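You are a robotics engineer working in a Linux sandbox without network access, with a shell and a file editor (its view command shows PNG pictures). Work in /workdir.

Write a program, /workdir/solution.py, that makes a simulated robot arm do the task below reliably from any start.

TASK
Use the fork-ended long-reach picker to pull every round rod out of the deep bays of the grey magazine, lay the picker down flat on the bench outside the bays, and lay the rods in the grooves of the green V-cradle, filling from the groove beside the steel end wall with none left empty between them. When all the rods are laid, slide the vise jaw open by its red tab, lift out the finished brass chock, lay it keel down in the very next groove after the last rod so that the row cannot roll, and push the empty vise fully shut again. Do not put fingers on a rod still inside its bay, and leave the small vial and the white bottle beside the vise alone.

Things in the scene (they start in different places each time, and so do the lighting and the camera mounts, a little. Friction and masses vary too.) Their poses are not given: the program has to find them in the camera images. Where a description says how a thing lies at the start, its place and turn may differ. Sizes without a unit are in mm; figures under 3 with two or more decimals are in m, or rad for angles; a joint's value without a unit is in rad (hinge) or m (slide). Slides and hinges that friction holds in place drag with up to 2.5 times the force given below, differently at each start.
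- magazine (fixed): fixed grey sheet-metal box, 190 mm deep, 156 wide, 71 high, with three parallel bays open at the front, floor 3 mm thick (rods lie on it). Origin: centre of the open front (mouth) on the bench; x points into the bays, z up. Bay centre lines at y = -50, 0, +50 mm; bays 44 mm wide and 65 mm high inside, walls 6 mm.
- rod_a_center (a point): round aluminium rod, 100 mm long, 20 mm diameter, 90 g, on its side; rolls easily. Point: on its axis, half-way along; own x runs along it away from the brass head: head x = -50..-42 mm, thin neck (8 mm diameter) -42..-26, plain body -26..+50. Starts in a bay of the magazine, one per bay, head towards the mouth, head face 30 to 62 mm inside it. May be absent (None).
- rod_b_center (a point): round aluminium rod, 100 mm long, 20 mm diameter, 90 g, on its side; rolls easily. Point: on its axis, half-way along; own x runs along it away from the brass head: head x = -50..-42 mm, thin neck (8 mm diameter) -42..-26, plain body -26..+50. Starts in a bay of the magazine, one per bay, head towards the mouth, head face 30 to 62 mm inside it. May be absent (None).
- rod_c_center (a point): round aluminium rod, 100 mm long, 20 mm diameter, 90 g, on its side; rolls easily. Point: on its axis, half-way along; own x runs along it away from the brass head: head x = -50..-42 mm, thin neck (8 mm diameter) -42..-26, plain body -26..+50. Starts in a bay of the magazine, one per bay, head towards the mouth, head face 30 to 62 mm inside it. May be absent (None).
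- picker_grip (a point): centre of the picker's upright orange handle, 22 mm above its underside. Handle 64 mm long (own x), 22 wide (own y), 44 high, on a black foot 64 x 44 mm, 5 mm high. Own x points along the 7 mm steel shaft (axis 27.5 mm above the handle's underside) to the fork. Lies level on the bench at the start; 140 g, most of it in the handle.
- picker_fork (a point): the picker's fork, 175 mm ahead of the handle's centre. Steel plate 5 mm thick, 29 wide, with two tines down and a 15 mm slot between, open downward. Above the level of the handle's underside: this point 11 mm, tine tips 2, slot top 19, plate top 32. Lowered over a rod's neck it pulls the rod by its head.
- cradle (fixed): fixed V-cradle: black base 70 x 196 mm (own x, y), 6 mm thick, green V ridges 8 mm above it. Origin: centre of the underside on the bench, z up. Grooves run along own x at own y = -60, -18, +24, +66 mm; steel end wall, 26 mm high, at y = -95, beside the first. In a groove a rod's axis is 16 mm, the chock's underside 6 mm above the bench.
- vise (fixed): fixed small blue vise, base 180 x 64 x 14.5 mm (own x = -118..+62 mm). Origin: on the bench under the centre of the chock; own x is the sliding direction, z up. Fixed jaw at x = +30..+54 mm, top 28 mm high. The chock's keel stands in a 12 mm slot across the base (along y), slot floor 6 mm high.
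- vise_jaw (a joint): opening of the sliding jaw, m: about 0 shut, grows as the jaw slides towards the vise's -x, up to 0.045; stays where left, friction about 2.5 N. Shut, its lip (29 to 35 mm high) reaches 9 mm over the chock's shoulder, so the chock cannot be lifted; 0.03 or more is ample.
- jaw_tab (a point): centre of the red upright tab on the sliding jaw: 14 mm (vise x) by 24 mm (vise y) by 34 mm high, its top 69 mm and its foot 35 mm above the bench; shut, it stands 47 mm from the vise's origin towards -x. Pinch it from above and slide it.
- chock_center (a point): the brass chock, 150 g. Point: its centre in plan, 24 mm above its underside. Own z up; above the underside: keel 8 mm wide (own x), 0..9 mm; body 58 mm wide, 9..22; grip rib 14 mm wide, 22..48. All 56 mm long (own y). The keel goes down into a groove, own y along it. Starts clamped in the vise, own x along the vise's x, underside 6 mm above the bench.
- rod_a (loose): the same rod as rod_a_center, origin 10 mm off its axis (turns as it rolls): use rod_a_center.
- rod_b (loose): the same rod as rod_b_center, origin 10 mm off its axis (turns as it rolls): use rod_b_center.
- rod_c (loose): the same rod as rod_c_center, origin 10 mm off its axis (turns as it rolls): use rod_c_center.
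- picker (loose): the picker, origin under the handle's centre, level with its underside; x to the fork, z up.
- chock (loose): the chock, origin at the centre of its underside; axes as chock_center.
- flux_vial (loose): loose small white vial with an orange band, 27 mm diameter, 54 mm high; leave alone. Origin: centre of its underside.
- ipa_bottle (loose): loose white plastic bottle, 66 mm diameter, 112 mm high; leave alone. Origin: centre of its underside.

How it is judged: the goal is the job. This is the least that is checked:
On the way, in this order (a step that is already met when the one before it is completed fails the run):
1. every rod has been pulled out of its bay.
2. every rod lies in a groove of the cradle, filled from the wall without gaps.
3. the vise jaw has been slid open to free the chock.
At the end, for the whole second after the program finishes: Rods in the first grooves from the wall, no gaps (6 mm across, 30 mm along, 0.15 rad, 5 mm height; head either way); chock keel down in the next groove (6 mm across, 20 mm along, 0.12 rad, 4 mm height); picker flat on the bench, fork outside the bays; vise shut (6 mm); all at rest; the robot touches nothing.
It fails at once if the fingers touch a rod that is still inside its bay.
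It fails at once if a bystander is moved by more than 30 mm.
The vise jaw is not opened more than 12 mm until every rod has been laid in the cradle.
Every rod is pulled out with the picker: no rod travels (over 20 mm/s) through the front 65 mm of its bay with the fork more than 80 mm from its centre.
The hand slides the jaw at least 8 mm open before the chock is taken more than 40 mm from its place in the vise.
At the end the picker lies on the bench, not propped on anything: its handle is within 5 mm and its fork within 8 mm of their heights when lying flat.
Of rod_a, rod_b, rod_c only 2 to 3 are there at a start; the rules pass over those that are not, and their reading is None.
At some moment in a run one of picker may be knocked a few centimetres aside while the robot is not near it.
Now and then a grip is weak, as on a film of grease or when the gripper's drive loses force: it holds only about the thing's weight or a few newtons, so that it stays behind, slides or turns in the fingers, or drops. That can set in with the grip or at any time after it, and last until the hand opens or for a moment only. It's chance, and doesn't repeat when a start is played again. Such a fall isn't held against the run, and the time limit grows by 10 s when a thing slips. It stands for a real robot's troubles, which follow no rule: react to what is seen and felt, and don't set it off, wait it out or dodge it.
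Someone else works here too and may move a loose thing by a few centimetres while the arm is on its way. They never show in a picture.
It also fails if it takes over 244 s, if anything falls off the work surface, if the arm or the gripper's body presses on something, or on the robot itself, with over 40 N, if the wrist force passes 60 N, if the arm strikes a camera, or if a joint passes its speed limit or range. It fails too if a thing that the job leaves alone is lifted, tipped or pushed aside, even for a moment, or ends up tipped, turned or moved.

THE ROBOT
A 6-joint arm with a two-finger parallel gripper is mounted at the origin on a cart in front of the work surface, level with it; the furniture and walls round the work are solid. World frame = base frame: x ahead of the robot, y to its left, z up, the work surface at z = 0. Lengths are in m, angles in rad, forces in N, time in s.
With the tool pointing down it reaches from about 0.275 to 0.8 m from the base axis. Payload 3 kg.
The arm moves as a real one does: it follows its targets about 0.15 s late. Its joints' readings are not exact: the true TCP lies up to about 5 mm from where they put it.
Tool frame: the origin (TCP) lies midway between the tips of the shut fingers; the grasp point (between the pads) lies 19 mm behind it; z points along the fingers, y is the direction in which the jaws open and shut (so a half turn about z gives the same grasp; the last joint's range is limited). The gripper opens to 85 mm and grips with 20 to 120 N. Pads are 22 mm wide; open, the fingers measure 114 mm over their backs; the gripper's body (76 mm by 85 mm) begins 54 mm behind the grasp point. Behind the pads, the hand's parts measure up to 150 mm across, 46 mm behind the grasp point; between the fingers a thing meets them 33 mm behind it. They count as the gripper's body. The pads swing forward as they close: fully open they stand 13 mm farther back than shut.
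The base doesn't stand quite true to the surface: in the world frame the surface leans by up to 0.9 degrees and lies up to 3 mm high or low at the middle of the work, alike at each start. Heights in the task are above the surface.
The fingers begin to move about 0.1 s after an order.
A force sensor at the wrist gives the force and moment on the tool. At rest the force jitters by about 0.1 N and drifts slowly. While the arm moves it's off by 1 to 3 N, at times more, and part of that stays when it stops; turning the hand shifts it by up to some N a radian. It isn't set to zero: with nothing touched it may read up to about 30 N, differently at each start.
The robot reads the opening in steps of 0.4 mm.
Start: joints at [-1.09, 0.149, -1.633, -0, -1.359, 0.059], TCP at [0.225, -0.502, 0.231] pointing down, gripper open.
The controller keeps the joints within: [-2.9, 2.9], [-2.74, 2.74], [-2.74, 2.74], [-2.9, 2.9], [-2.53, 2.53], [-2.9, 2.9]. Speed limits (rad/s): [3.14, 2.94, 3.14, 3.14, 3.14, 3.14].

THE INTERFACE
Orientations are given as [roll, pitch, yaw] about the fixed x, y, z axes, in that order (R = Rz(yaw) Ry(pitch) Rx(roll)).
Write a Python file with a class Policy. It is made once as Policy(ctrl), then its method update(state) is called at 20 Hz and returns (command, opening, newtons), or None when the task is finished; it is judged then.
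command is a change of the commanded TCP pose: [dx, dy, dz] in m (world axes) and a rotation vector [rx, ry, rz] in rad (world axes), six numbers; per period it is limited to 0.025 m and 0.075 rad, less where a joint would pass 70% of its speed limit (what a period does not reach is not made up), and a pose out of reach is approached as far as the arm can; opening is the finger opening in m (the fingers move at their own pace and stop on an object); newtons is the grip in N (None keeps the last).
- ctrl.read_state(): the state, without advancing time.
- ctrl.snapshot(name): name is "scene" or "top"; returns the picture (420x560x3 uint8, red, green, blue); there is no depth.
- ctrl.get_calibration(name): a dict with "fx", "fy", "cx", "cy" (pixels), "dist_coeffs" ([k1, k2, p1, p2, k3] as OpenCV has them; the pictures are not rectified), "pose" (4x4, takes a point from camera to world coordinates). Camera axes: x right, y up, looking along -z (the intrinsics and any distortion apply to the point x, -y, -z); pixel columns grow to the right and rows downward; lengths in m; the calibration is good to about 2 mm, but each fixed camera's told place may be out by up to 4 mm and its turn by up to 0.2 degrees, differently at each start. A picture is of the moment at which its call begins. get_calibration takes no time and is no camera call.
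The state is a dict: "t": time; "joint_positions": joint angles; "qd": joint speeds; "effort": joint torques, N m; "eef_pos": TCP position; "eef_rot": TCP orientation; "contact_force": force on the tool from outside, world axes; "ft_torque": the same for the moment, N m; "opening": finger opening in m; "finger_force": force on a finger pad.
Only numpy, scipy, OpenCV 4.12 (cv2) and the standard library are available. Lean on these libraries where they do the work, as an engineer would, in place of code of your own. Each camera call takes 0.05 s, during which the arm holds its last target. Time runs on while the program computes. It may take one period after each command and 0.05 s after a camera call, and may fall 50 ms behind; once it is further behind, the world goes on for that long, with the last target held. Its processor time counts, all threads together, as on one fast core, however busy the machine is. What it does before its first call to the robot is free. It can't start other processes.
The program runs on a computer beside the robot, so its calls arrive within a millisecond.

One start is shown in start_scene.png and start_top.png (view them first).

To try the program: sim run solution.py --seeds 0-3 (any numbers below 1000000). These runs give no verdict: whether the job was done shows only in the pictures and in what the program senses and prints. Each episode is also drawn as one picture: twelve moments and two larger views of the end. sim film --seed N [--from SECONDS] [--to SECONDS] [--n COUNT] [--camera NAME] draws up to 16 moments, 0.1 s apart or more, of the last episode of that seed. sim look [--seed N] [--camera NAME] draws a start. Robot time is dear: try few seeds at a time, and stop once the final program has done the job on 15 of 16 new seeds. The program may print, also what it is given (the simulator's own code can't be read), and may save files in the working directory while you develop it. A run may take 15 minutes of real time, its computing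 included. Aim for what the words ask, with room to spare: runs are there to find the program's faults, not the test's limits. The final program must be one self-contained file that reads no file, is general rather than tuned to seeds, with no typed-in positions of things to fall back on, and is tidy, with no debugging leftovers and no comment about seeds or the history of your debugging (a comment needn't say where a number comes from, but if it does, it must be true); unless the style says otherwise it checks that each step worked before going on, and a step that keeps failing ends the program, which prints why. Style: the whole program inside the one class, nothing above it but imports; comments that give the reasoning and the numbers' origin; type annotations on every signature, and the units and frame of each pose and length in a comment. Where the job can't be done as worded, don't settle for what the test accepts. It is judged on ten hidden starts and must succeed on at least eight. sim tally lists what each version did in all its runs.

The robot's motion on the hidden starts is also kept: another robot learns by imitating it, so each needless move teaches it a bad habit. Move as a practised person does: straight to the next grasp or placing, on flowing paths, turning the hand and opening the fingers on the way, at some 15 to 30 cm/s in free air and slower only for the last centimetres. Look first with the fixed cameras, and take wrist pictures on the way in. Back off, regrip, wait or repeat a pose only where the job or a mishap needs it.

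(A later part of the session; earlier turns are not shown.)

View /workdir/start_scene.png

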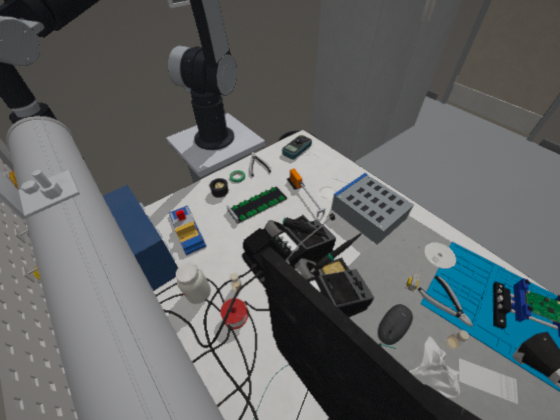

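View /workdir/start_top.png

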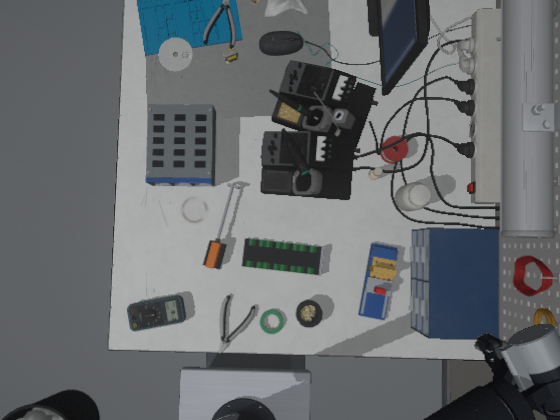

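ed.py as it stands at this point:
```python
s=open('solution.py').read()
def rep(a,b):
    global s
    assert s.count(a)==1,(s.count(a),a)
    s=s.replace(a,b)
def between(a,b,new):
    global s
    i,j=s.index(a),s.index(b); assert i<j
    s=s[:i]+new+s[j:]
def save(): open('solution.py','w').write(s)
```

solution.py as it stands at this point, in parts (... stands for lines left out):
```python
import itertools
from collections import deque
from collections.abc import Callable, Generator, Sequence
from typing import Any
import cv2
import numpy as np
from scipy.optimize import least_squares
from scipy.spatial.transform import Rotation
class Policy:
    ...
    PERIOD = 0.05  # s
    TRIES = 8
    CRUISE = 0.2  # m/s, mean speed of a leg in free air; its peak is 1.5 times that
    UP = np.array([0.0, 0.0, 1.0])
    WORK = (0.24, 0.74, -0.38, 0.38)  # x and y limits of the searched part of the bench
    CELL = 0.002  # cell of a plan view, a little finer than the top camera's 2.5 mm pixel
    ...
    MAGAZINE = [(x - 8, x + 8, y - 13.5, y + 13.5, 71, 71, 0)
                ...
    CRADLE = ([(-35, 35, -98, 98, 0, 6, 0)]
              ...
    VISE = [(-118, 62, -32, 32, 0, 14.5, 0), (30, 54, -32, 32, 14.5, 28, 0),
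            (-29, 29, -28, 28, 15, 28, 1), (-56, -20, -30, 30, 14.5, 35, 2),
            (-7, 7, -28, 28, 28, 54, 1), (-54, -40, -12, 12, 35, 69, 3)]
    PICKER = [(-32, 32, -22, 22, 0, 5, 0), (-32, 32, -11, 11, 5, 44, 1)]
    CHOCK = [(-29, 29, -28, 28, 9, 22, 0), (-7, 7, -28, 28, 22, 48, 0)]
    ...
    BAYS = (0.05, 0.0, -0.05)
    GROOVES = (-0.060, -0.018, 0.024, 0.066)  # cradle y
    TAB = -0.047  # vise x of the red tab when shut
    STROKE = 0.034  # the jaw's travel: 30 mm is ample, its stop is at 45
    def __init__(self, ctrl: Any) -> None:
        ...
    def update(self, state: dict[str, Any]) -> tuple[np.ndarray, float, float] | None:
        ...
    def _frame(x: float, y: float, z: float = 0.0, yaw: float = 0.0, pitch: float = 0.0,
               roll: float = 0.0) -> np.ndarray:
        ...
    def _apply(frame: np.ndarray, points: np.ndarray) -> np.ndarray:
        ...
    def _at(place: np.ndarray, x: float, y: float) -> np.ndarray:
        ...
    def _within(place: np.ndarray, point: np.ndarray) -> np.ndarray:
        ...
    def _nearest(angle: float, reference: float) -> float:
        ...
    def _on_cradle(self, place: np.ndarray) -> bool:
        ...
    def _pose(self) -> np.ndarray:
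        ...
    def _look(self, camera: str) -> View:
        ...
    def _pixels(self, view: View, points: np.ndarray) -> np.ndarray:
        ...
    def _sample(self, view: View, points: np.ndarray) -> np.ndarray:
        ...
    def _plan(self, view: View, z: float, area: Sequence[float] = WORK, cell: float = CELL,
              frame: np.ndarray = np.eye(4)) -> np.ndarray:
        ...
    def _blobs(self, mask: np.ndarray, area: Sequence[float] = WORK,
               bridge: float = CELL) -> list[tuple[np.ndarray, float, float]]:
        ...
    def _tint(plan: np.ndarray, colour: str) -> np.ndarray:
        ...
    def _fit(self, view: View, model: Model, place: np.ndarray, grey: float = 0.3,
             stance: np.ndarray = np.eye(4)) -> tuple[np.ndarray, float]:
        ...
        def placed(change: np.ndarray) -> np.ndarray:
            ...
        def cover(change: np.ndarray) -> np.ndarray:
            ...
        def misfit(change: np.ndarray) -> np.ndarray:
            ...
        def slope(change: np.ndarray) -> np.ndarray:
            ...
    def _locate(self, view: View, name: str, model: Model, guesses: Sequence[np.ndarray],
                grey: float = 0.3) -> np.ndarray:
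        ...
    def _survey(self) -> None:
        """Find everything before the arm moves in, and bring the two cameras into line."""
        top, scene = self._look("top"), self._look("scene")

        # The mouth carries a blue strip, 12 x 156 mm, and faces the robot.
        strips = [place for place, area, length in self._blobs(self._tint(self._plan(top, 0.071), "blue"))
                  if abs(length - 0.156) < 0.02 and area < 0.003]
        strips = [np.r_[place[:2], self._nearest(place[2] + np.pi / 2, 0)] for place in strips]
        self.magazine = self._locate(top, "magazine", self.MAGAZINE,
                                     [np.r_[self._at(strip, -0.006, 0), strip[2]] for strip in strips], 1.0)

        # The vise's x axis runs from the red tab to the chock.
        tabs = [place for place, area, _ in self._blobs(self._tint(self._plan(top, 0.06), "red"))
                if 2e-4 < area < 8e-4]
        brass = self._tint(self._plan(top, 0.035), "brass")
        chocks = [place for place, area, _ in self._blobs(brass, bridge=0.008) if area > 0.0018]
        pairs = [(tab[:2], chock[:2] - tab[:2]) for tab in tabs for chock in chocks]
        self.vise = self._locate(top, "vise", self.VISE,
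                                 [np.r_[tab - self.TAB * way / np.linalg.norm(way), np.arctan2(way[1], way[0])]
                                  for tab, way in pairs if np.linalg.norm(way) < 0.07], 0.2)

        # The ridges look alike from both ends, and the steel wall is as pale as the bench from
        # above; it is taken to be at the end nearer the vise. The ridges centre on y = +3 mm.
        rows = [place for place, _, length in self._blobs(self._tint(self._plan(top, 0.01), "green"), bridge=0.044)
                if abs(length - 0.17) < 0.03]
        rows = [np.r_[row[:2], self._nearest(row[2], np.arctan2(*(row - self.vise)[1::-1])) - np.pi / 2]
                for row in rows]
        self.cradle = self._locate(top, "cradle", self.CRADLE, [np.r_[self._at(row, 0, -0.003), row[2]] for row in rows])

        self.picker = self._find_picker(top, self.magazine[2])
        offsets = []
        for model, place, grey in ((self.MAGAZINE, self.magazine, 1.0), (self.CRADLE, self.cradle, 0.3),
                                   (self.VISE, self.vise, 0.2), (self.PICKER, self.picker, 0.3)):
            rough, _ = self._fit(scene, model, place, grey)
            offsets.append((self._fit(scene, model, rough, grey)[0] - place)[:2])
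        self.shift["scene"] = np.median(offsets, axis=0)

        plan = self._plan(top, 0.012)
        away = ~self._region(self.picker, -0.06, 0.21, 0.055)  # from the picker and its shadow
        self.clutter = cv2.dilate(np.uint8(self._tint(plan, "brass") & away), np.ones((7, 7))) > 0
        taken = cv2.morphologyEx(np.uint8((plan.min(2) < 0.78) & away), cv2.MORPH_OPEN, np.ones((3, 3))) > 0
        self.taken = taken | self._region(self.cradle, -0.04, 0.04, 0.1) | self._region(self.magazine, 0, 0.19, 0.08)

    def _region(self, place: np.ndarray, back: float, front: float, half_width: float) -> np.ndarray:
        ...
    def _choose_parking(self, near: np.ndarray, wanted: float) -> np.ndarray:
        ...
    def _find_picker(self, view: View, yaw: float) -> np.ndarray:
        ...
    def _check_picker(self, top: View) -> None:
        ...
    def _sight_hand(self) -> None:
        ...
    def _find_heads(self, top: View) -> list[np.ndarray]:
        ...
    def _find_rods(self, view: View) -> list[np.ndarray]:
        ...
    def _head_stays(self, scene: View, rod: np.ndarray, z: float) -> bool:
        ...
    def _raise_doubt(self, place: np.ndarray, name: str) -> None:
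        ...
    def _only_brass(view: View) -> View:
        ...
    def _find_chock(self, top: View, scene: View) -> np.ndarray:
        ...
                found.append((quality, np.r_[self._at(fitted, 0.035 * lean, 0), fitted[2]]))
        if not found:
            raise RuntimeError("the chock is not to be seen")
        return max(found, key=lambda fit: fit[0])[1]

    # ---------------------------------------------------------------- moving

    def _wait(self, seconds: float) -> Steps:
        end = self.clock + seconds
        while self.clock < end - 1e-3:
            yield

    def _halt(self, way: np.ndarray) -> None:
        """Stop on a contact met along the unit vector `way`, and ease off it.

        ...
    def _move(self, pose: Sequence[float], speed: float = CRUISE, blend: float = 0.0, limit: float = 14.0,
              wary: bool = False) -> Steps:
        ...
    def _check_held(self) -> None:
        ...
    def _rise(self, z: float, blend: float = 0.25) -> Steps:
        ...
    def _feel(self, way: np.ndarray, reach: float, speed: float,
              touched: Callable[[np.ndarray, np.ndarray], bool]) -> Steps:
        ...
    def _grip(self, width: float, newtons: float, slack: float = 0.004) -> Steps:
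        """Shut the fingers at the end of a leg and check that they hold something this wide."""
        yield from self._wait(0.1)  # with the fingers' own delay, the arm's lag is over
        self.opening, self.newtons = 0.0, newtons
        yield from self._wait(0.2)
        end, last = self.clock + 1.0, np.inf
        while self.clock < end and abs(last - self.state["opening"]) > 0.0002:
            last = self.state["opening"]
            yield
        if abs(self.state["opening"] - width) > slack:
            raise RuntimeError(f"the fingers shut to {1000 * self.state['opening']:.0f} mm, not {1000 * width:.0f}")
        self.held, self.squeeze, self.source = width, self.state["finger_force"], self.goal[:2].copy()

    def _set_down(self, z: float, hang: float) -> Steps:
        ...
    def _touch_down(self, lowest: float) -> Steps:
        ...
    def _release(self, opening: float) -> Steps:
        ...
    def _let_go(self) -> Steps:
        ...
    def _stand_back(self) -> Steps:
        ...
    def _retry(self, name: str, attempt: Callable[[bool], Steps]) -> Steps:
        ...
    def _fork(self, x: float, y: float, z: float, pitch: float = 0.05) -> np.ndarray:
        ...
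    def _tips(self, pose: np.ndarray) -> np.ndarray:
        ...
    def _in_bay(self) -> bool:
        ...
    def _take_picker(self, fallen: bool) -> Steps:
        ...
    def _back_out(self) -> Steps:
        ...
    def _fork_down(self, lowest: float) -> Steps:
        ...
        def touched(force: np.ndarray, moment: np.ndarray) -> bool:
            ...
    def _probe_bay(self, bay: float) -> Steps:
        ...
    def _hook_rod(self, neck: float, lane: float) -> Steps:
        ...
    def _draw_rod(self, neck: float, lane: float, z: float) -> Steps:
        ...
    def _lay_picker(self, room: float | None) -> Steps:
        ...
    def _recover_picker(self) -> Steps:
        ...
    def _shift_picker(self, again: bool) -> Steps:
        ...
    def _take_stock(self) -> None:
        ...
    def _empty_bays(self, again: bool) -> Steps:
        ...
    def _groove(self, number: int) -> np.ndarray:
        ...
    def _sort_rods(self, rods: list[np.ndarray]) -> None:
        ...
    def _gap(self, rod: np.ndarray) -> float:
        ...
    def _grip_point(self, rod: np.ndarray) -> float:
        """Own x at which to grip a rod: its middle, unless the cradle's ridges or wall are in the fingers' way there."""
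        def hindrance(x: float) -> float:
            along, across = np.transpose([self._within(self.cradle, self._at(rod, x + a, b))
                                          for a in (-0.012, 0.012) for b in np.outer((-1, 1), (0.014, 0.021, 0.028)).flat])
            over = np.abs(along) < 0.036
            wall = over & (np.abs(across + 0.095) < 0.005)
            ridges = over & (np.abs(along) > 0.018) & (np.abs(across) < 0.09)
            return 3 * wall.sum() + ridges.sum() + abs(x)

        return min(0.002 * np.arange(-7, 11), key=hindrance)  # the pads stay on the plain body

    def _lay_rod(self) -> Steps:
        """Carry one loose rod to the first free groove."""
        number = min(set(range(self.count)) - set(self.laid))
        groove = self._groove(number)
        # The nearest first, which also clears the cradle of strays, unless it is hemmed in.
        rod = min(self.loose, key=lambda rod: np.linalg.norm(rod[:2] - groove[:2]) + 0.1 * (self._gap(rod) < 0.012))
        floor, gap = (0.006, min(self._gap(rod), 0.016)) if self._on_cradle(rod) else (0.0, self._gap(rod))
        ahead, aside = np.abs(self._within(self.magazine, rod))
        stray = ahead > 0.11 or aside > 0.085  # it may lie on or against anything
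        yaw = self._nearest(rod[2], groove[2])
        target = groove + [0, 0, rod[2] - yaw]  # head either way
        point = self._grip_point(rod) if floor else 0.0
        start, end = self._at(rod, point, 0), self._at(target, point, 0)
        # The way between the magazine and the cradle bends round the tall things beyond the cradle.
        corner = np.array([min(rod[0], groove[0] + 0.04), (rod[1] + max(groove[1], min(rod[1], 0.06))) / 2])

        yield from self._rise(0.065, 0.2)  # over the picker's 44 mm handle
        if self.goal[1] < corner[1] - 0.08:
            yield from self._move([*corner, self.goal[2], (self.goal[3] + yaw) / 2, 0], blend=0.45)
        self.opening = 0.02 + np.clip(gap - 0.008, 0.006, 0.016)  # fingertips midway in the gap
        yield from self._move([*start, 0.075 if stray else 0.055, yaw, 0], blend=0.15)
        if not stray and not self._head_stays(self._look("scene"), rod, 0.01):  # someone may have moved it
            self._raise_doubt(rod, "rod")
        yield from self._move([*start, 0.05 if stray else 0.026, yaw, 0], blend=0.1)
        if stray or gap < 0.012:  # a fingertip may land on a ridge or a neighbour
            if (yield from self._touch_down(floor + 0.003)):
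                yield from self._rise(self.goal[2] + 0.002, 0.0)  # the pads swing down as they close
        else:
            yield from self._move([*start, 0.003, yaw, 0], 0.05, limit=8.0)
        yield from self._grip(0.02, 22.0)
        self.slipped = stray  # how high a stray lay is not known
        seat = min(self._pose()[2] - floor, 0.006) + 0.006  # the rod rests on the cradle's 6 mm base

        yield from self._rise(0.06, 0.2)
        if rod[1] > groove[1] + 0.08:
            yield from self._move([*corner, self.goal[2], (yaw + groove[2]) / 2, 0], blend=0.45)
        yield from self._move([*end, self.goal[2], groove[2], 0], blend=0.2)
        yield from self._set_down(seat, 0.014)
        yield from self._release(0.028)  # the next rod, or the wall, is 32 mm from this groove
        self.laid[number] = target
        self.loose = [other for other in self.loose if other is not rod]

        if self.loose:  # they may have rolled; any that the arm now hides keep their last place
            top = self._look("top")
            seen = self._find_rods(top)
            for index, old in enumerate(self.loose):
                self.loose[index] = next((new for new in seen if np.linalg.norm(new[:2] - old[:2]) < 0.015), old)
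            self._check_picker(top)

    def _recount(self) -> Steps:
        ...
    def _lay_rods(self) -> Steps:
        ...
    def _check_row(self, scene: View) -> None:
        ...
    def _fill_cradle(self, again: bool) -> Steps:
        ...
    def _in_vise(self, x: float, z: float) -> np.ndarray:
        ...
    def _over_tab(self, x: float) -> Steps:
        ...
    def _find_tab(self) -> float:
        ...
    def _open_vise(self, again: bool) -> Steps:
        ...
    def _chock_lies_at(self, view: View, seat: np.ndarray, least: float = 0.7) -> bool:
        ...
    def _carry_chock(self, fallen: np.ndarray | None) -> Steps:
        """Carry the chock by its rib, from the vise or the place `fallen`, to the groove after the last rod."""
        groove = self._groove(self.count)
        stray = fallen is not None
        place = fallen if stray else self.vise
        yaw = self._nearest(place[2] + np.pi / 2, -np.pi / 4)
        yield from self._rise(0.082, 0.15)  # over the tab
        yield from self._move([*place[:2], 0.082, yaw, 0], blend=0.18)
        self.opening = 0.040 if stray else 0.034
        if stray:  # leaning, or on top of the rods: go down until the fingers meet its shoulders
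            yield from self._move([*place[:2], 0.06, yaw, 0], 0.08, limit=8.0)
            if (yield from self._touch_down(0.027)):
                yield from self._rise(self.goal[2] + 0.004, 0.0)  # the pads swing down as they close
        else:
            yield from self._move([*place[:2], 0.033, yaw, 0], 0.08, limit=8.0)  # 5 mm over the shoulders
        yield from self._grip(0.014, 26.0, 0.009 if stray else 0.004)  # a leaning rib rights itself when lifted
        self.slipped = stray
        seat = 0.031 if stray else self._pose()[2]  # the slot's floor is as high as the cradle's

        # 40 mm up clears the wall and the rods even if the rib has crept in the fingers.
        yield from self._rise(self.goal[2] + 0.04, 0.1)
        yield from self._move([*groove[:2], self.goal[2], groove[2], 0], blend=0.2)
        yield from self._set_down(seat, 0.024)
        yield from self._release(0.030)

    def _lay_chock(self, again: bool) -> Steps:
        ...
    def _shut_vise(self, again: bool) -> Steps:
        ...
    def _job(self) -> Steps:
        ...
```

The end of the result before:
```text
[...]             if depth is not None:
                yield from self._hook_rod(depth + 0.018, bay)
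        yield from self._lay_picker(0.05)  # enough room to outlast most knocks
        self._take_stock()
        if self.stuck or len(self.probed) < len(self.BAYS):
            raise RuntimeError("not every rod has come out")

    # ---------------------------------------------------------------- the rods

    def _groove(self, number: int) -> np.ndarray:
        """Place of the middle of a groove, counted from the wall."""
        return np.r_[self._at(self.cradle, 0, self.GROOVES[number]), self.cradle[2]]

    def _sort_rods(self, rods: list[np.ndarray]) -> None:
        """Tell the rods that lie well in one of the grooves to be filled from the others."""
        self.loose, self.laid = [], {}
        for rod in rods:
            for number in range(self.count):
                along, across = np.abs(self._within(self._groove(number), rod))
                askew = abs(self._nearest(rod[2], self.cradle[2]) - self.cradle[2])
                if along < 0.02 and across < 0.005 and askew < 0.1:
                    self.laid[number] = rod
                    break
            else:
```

```bash
cd /workdir && cat > edit.py <<'E'
from ed import *
rep('''        self.cradle = self._locate(top, "cradle", self.CRADLE, [np.r_[self._at(row, 0, -0.003), row[2]] for row in rows])''',
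'''        self.cradle = self._locate(top, "cradle", self.CRADLE,
                                   [np.r_[self._at(row, 0, -0.003), row[2]] for row in rows])''')
between('''        """Own x at which to grip a rod''','''            over = np.abs(along)''','''        """Own x at which to grip a rod: its middle, unless the cradle's ridges or wall are in the way there."""
        fingers = list(itertools.product((-0.012, 0.012), (-0.028, -0.021, -0.014, 0.014, 0.021, 0.028)))  # rod xy

        def hindrance(x: float) -> float:
            along, across = np.transpose([self._within(self.cradle, self._at(rod, x + a, b)) for a, b in fingers])
''')
rep('''    def _wait(self, seconds: float) -> Steps:
''','''    def _wait(self, seconds: float) -> Steps:
        """Let time pass; legs under way run on."""
''')
rep('''self.state["finger_force"], self.goal[:2].copy()
''','''self.state["finger_force"], self.goal[:2].copy()
        self.slipped = self.squeeze < 0.6 * newtons  # weak from the start
''')
rep("self.slipped = stray  # how high","self.slipped |= stray  # how high")
rep("        self.slipped = stray\n","        self.slipped |= stray\n")
rep('''        # The way between the magazine and the cradle bends round the tall things beyond the cradle.
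''','''        # The way between the magazine and the cradle bends round the tall things beyond the
        # cradle, which stand to the right of y = 0.06.
''')
save()
E
python3 edit.py; awk 'length>120{print FNR": "length}' solution.py; sed -n '902,$p' solution.py
```

```bash
cd /workdir && sim run solution.py --seeds 100-107
```

```text
                    break
            else:
                self.loose.append(rod)

    def _gap(self, rod: np.ndarray) -> float:
        """Free width beside a rod, where the pads go, up to its nearest loose neighbour."""
        gaps = [0.03]
        for other in self.loose:
            if other is not rod:
                axis = np.array([self._within(rod, self._at(other, x, 0)) for x in np.arange(-0.05, 0.051, 0.01)])
                gaps += list(np.abs(axis[np.abs(axis[:, 0]) < 0.016, 1]) - 0.02)
        return min(gaps)

    def _grip_point(self, rod: np.ndarray) -> float:
        """Own x at which to grip a rod: its middle, unless the cradle's ridges or wall are in the way there."""
        fingers = list(itertools.product((-0.012, 0.012), (-0.028, -0.021, -0.014, 0.014, 0.021, 0.028)))  # rod xy

        def hindrance(x: float) -> float:
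            along, across = np.transpose([self._within(self.cradle, self._at(rod, x + a, b)) for a, b in fingers])
            over = np.abs(along) < 0.036
            wall = over & (np.abs(across + 0.095) < 0.005)
            ridges = over & (np.abs(along) > 0.018) & (np.abs(across) < 0.09)
            return 3 * wall.sum() + ridges.sum() + abs(x)

        return min(0.002 * np.arange(-7, 11), key=hindrance)  # the pads stay on the plain body

    def _lay_rod(self) -> Steps:
        """Carry one loose rod to the first free groove."""
        number = min(set(range(self.count)) - set(self.laid))
        groove = self._groove(number)
        # The nearest first, which also clears the cradle of strays, unless it is hemmed in.
        rod = min(self.loose, key=lambda rod: np.linalg.norm(rod[:2] - groove[:2]) + 0.1 * (self._gap(rod) < 0.012))
        floor, gap = (0.006, min(self._gap(rod), 0.016)) if self._on_cradle(rod) else (0.0, self._gap(rod))
        ahead, aside = np.abs(self._within(self.magazine, rod))
        stray = ahead > 0.11 or aside > 0.085  # it may lie on or against anything
        yaw = self._nearest(rod[2], groove[2])
        target = groove + [0, 0, rod[2] - yaw]  # head either way
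        point = self._grip_point(rod) if floor else 0.0
        start, end = self._at(rod, point, 0), self._at(target, point, 0)
        # The way between the magazine and the cradle bends round the tall things beyond the
        # cradle, which stand to the right of y = 0.06.
        corner = np.array([min(rod[0], groove[0] + 0.04), (rod[1] + max(groove[1], min(rod[1], 0.06))) / 2])

        yield from self._rise(0.065, 0.2)  # over the picker's 44 mm handle
        if self.goal[1] < corner[1] - 0.08:
            yield from self._move([*corner, self.goal[2], (self.goal[3] + yaw) / 2, 0], blend=0.45)
        self.opening = 0.02 + np.clip(gap - 0.008, 0.006, 0.016)  # fingertips midway in the gap
        yield from self._move([*start, 0.075 if stray else 0.055, yaw, 0], blend=0.15)
        if not stray and not self._head_stays(self._look("scene"), rod, 0.01):  # someone may have moved it
            self._raise_doubt(rod, "rod")
        yield from self._move([*start, 0.05 if stray else 0.026, yaw, 0], blend=0.1)
        if stray or gap < 0.012:  # a fingertip may land on a ridge or a neighbour
            if (yield from self._touch_down(floor + 0.003)):
                yield from self._rise(self.goal[2] + 0.002, 0.0)  # the pads swing down as they close
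        else:
            yield from self._move([*start, 0.003, yaw, 0], 0.05, limit=8.0)
        yield from self._grip(0.02, 22.0)
        self.slipped |= stray  # how high a stray lay is not known
        seat = min(self._pose()[2] - floor, 0.006) + 0.006  # the rod rests on the cradle's 6 mm base

        yield from self._rise(0.06, 0.2)
        if rod[1] > groove[1] + 0.08:
            yield from self._move([*corner, self.goal[2], (yaw + groove[2]) / 2, 0], blend=0.45)
        yield from self._move([*end, self.goal[2], groove[2], 0], blend=0.2)
        yield from self._set_down(seat, 0.014)
        yield from self._release(0.028)  # the next rod, or the wall, is 32 mm from this groove
        self.laid[number] = target
        self.loose = [other for other in self.loose if other is not rod]

        if self.loose:  # they may have rolled; any that the arm now hides keep their last place
            top = self._look("top")
            seen = self._find_rods(top)
            for index, old in enumerate(self.loose):
                self.loose[index] = next((new for new in seen if np.linalg.norm(new[:2] - old[:2]) < 0.015), old)
            self._check_picker(top)

    def _recount(self) -> Steps:
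        """After a mishap: clear the view and find all the rods anew; return the top view."""
        yield from self._stand_back()
        yield from self._wait(0.5)  # a dropped rod rolls on for a moment
        top = self._look("top")
        self._sort_rods(self._find_rods(top))
        self._check_picker(top)
        return top

    def _lay_rods(self) -> Steps:
        """Lay the rods that are not yet in their grooves."""
        while len(self.laid) < self.count:
            if self.hinders:
                yield from self._retry("moving the picker", self._shift_picker)
            if not self.loose:
                raise RuntimeError("a rod is not to be seen")
            yield from self._lay_rod()

    def _check_row(self, scene: View) -> None:
        """Raise unless every rod's head shows in its groove."""
        if sum(self._head_stays(scene, rod, 0.016) for rod in self.laid.values()) < self.count:
            raise RuntimeError("a rod is not in its groove")

    def _fill_cradle(self, again: bool) -> Steps:
        """Lay the rods, and check the row from above the vise's tab before that is touched."""
        if again and not (yield from self._let_go()):
            yield from self._recount()
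        unchecked = len(self.laid) < self.count  # the top camera's word outranks the scene camera's
        yield from self._lay_rods()
        yield from self._over_tab(self.TAB - 0.001)
        if unchecked:
            self._check_row(self._look("scene"))

    # ---------------------------------------------------------------- the vise and the chock

    def _in_vise(self, x: float, z: float) -> np.ndarray:
        """The pose at (x, 0, z) of the vise's frame, jaws along its x, the narrow way for the hand."""
        return np.r_[self._at(self.vise, x, 0), z, self._nearest(self.vise[2] + np.pi / 2, -np.pi / 2), 0]

    def _over_tab(self, x: float) -> Steps:
        """To just above the 69 mm tab at vise x, the fingers ready to go down on both sides of it."""
        yield from self._rise(0.085)
        self.opening = 0.030
        yield from self._move(self._in_vise(x, 0.085), blend=0.17)

    def _find_tab(self) -> float:
        """Vise x of the red tab, by the scene camera, with the hand above it or away."""
        x, y = self.vise[:2]
        area = (x - 0.14, x + 0.14, y - 0.14, y + 0.14)
        for place, size, _ in self._blobs(self._tint(self._plan(self._look("scene"), 0.055, area), "red"), area):
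            along, across = self._within(self.vise, place)
            if size > 1.5e-4 and abs(across) < 0.02:
                return along
        raise RuntimeError("the vise's tab is not to be seen")

    def _open_vise(self, again: bool) -> Steps:
        """Pinch the tab front and back, so that the pull does not rest on friction, and slide it."""
        tab = self.TAB - 0.001  # an error then nudges the jaw open rather than against its stop
        if again:
            yield from self._release(0.030)
            yield from self._rise(0.1, 0.0)
            tab = self._find_tab()
            yield from self._over_tab(tab)
        yield from self._move(self._in_vise(tab, 0.045), 0.08, limit=8.0)
        yield from self._grip(0.014, 20.0)
        self.goal[2] += 0.002  # the closing pads press down, and the arm dips as it draws in
        yield from self._move(self._in_vise(self.TAB - self.STROKE, self.goal[2]), 0.05, -0.1, 25.0)
        if abs(self.state["opening"] - 0.014) > 0.004:
            raise RuntimeError("the jaw has not followed the fingers")
        yield from self._release(0.030)

    def _chock_lies_at(self, view: View, seat: np.ndarray, least: float = 0.7) -> bool:
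        """Whether the chock is seen level on a seat, a place whose yaw runs along the keel.

        The fit explains 0.8 or more of a chock in full view, under 0.4 where there is none.
        """
        place, quality = self._fit(self._only_brass(view), self.CHOCK, seat + [0, 0, np.pi / 2], 1.0,
                                   self._frame(0, 0, 0.006))
        along, across = np.abs(self._within(seat, place))
        return quality > least and along < 0.012 and across < 0.005 and abs(place[2] - np.pi / 2 - seat[2]) < 0.1

    def _carry_chock(self, fallen: np.ndarray | None) -> Steps:
        """Carry the chock by its rib, from the vise or the place `fallen`, to the groove after the last rod."""
        groove = self._groove(self.count)
        stray = fallen is not None
        place = fallen if stray else self.vise
        yaw = self._nearest(place[2] + np.pi / 2, -np.pi / 4)
        yield from self._rise(0.082, 0.15)  # over the tab
        yield from self._move([*place[:2], 0.082, yaw, 0], blend=0.18)
        self.opening = 0.040 if stray else 0.034
        if stray:  # leaning, or on top of the rods: go down until the fingers meet its shoulders
            yield from self._move([*place[:2], 0.06, yaw, 0], 0.08, limit=8.0)
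            if (yield from self._touch_down(0.027)):
                yield from self._rise(self.goal[2] + 0.004, 0.0)  # the pads swing down as they close
        else:
            yield from self._move([*place[:2], 0.033, yaw, 0], 0.08, limit=8.0)  # 5 mm over the shoulders
        yield from self._grip(0.014, 26.0, 0.009 if stray else 0.004)  # a leaning rib rights itself when lifted
        self.slipped |= stray
        seat = 0.031 if stray else self._pose()[2]  # the slot's floor is as high as the cradle's

        # 40 mm up clears the wall and the rods even if the rib has crept in the fingers.
        yield from self._rise(self.goal[2] + 0.04, 0.1)
        yield from self._move([*groove[:2], self.goal[2], groove[2], 0], blend=0.2)
        yield from self._set_down(seat, 0.024)
        yield from self._release(0.030)

    def _lay_chock(self, again: bool) -> Steps:
        """Put the chock in its groove and check the whole row on the way back to the vise."""
        slot, fallen = self.vise - [0, 0, np.pi / 2], None
        # If it has stayed behind in the vise, the fingers hide part of it.
        if again and not ((yield from self._let_go()) and self._chock_lies_at(self._look("scene"), slot, 0.55)):
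            top = yield from self._recount()
            if self._chock_lies_at(top, self._groove(self.count)):
                yield from self._lay_rods()
                return
            if not self._chock_lies_at(top, slot):
                fallen = self._find_chock(top, self._look("scene"))
            if fallen is None or not self._on_cradle(fallen):  # else it is in the way of rods it has scattered
                yield from self._lay_rods()
        yield from self._carry_chock(fallen)
        yield from self._over_tab(self.TAB - self.STROKE)
        scene = self._look("scene")
        if not self._chock_lies_at(scene, self._groove(self.count)):
            raise RuntimeError("the chock is not in its groove")
        self._check_row(scene)

    def _shut_vise(self, again: bool) -> Steps:
        """Push the tab home with the inside of the rear finger, and lift the hand clear."""
        tab = self.TAB - self.STROKE
        if again:
            yield from self._rise(0.1, 0.0)
            tab = self._find_tab()
        yield from self._over_tab(tab)
        yield from self._move(self._in_vise(tab, 0.045), 0.08, 0.07, 8.0)
        home = self.TAB + 0.008  # the hand leads by half the fingers' play: (30 - 14) / 2 mm
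        yield from self._move(self._in_vise(home - 0.006, 0.045), 0.06, 0.06, 25.0)
        way = self._frame(0, 0, 0, self.vise[2])[:3, 0]
        # The slide drags with up to 6.3 N, so only more than that is its stop.
        stop = yield from self._feel(way, 0.014, 0.015,
                                     lambda *_: (self.idle_force - self.state["contact_force"]) @ way > 9)
        yield from self._move(self._in_vise(self.TAB + 0.002, 0.047), blend=0.08)
        yield from self._rise(0.11, 0.0)
        yield from self._wait(0.2)
        if stop is None or self._within(self.vise, stop)[0] < home - 0.005 or self._find_tab() < self.TAB - 0.005:
            raise RuntimeError("the jaw is not shut")

    def _job(self) -> Steps:
        """The stages in the task's order."""
        self._survey()
        yield from self._retry("emptying the bays", self._empty_bays)
        yield from self._retry("laying the rods", self._fill_cradle)
        yield from self._retry("opening the vise", self._open_vise)
        yield from self._retry("laying the chock", self._lay_chock)
        yield from self._retry("shutting the vise", self._shut_vise)
        self._check_picker(self._look("top"))
        if self.hinders:
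            yield from self._retry("moving the picker", self._shift_picker)
        print(f"Done: {self.count} rods and the chock are in the cradle, and the vise is shut.")
```

```text
seed 100: ran (57.42 s, 0.17 s of it while the program computed)
  peaks (forces smoothed over 0.04 s; joint_speed as a share of its limit): {'wrist_N': 23.67, 'joint_speed': 0.39}; upsets: ['picker knocked at 35.1 s']
  printed:
    13.9 s, emptying the bays: it has shifted in the fingers
    Done: 2 rods and the chock are in the cradle, and the vise is shut.
seed 101: ran (52.74 s, 0.14 s of it while the program computed)
  peaks (forces smoothed over 0.04 s; joint_speed as a share of its limit): {'wrist_N': 17.79, 'joint_speed': 0.42}; upsets: ['picker knocked at 30.9 s']
  printed:
    5.2 s, emptying the bays: it has shifted in the fingers
    Done: 2 rods and the chock are in the cradle, and the vise is shut.
seed 102: ran (66.51 s, 0.16 s of it while the program computed)
  peaks (forces smoothed over 0.04 s; joint_speed as a share of its limit): {'wrist_N': 19.0, 'joint_speed': 0.29}; upsets: ['picker was moved 26 mm at 2.9 s', 'picker knocked at 48.4 s']
  printed:
    5.6 s, emptying the bays: it has shifted in the fingers
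    8.8 s, emptying the bays: it has shifted in the fingers
    12.5 s, emptying the bays: it has shifted in the fingers
    Done: 3 rods and the chock are in the cradle, and the vise is shut.
seed 103: ran (56.39 s, 0.29 s of it while the program computed)
  peaks (forces smoothed over 0.04 s; joint_speed as a share of its limit): {'wrist_N': 20.96, 'joint_speed': 0.3}; upsets: ['picker was moved 18 mm at 2.4 s', 'picker knocked at 34.7 s']
  printed:
    6.0 s, emptying the bays: it has shifted in the fingers
    Done: 2 rods and the chock are in the cradle, and the vise is shut.
seed 104: ran (57.3 s, 0.15 s of it while the program computed)
  peaks (forces smoothed over 0.04 s; joint_speed as a share of its limit): {'wrist_N': 18.8, 'joint_speed': 0.3}; upsets: ['picker knocked at 29.3 s']
  printed:
    Done: 3 rods and the chock are in the cradle, and the vise is shut.
seed 105: ran (51.42 s, 0.22 s of it while the program computed)
  peaks (forces smoothed over 0.04 s; joint_speed as a share of its limit): {'wrist_N': 20.04, 'joint_speed': 0.41}; upsets: ['picker was moved 29 mm at 2.9 s', 'picker knocked at 41.1 s']
  printed:
    Done: 2 rods and the chock are in the cradle, and the vise is shut.
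seed 106: ran (50.64 s, 0.14 s of it while the program computed)
  peaks (forces smoothed over 0.04 s; joint_speed as a share of its limit): {'wrist_N': 17.96, 'joint_speed': 0.34}; upsets: ['picker knocked at 45.5 s']
  printed:
    Done: 2 rods and the chock are in the cradle, and the vise is shut.
seed 107: ran (58.2 s, 0.35 s of it while the program computed)
  peaks (forces smoothed over 0.04 s; joint_speed as a share of its limit): {'wrist_N': 18.51, 'joint_speed': 0.41}; upsets: ['picker knocked at 30.3 s']
  printed:
    Done: 3 rods and the chock are in the cradle, and the vise is shut.
seed 100 drawn, picture: /workdir/pics/film_94_100.png
seed 101 drawn, picture: /workdir/pics/film_94_101.png
seed 102 drawn, picture: /workdir/pics/film_94_102.png
seed 103 drawn, picture: /workdir/pics/film_94_103.png
seed 104 drawn, picture: /workdir/pics/film_94_104.png
seed 105 drawn, picture: /workdir/pics/film_94_105.png
seed 106 drawn, picture: /workdir/pics/film_94_106.png
seed 107 drawn, picture: /workdir/pics/film_94_107.png
8 run
```

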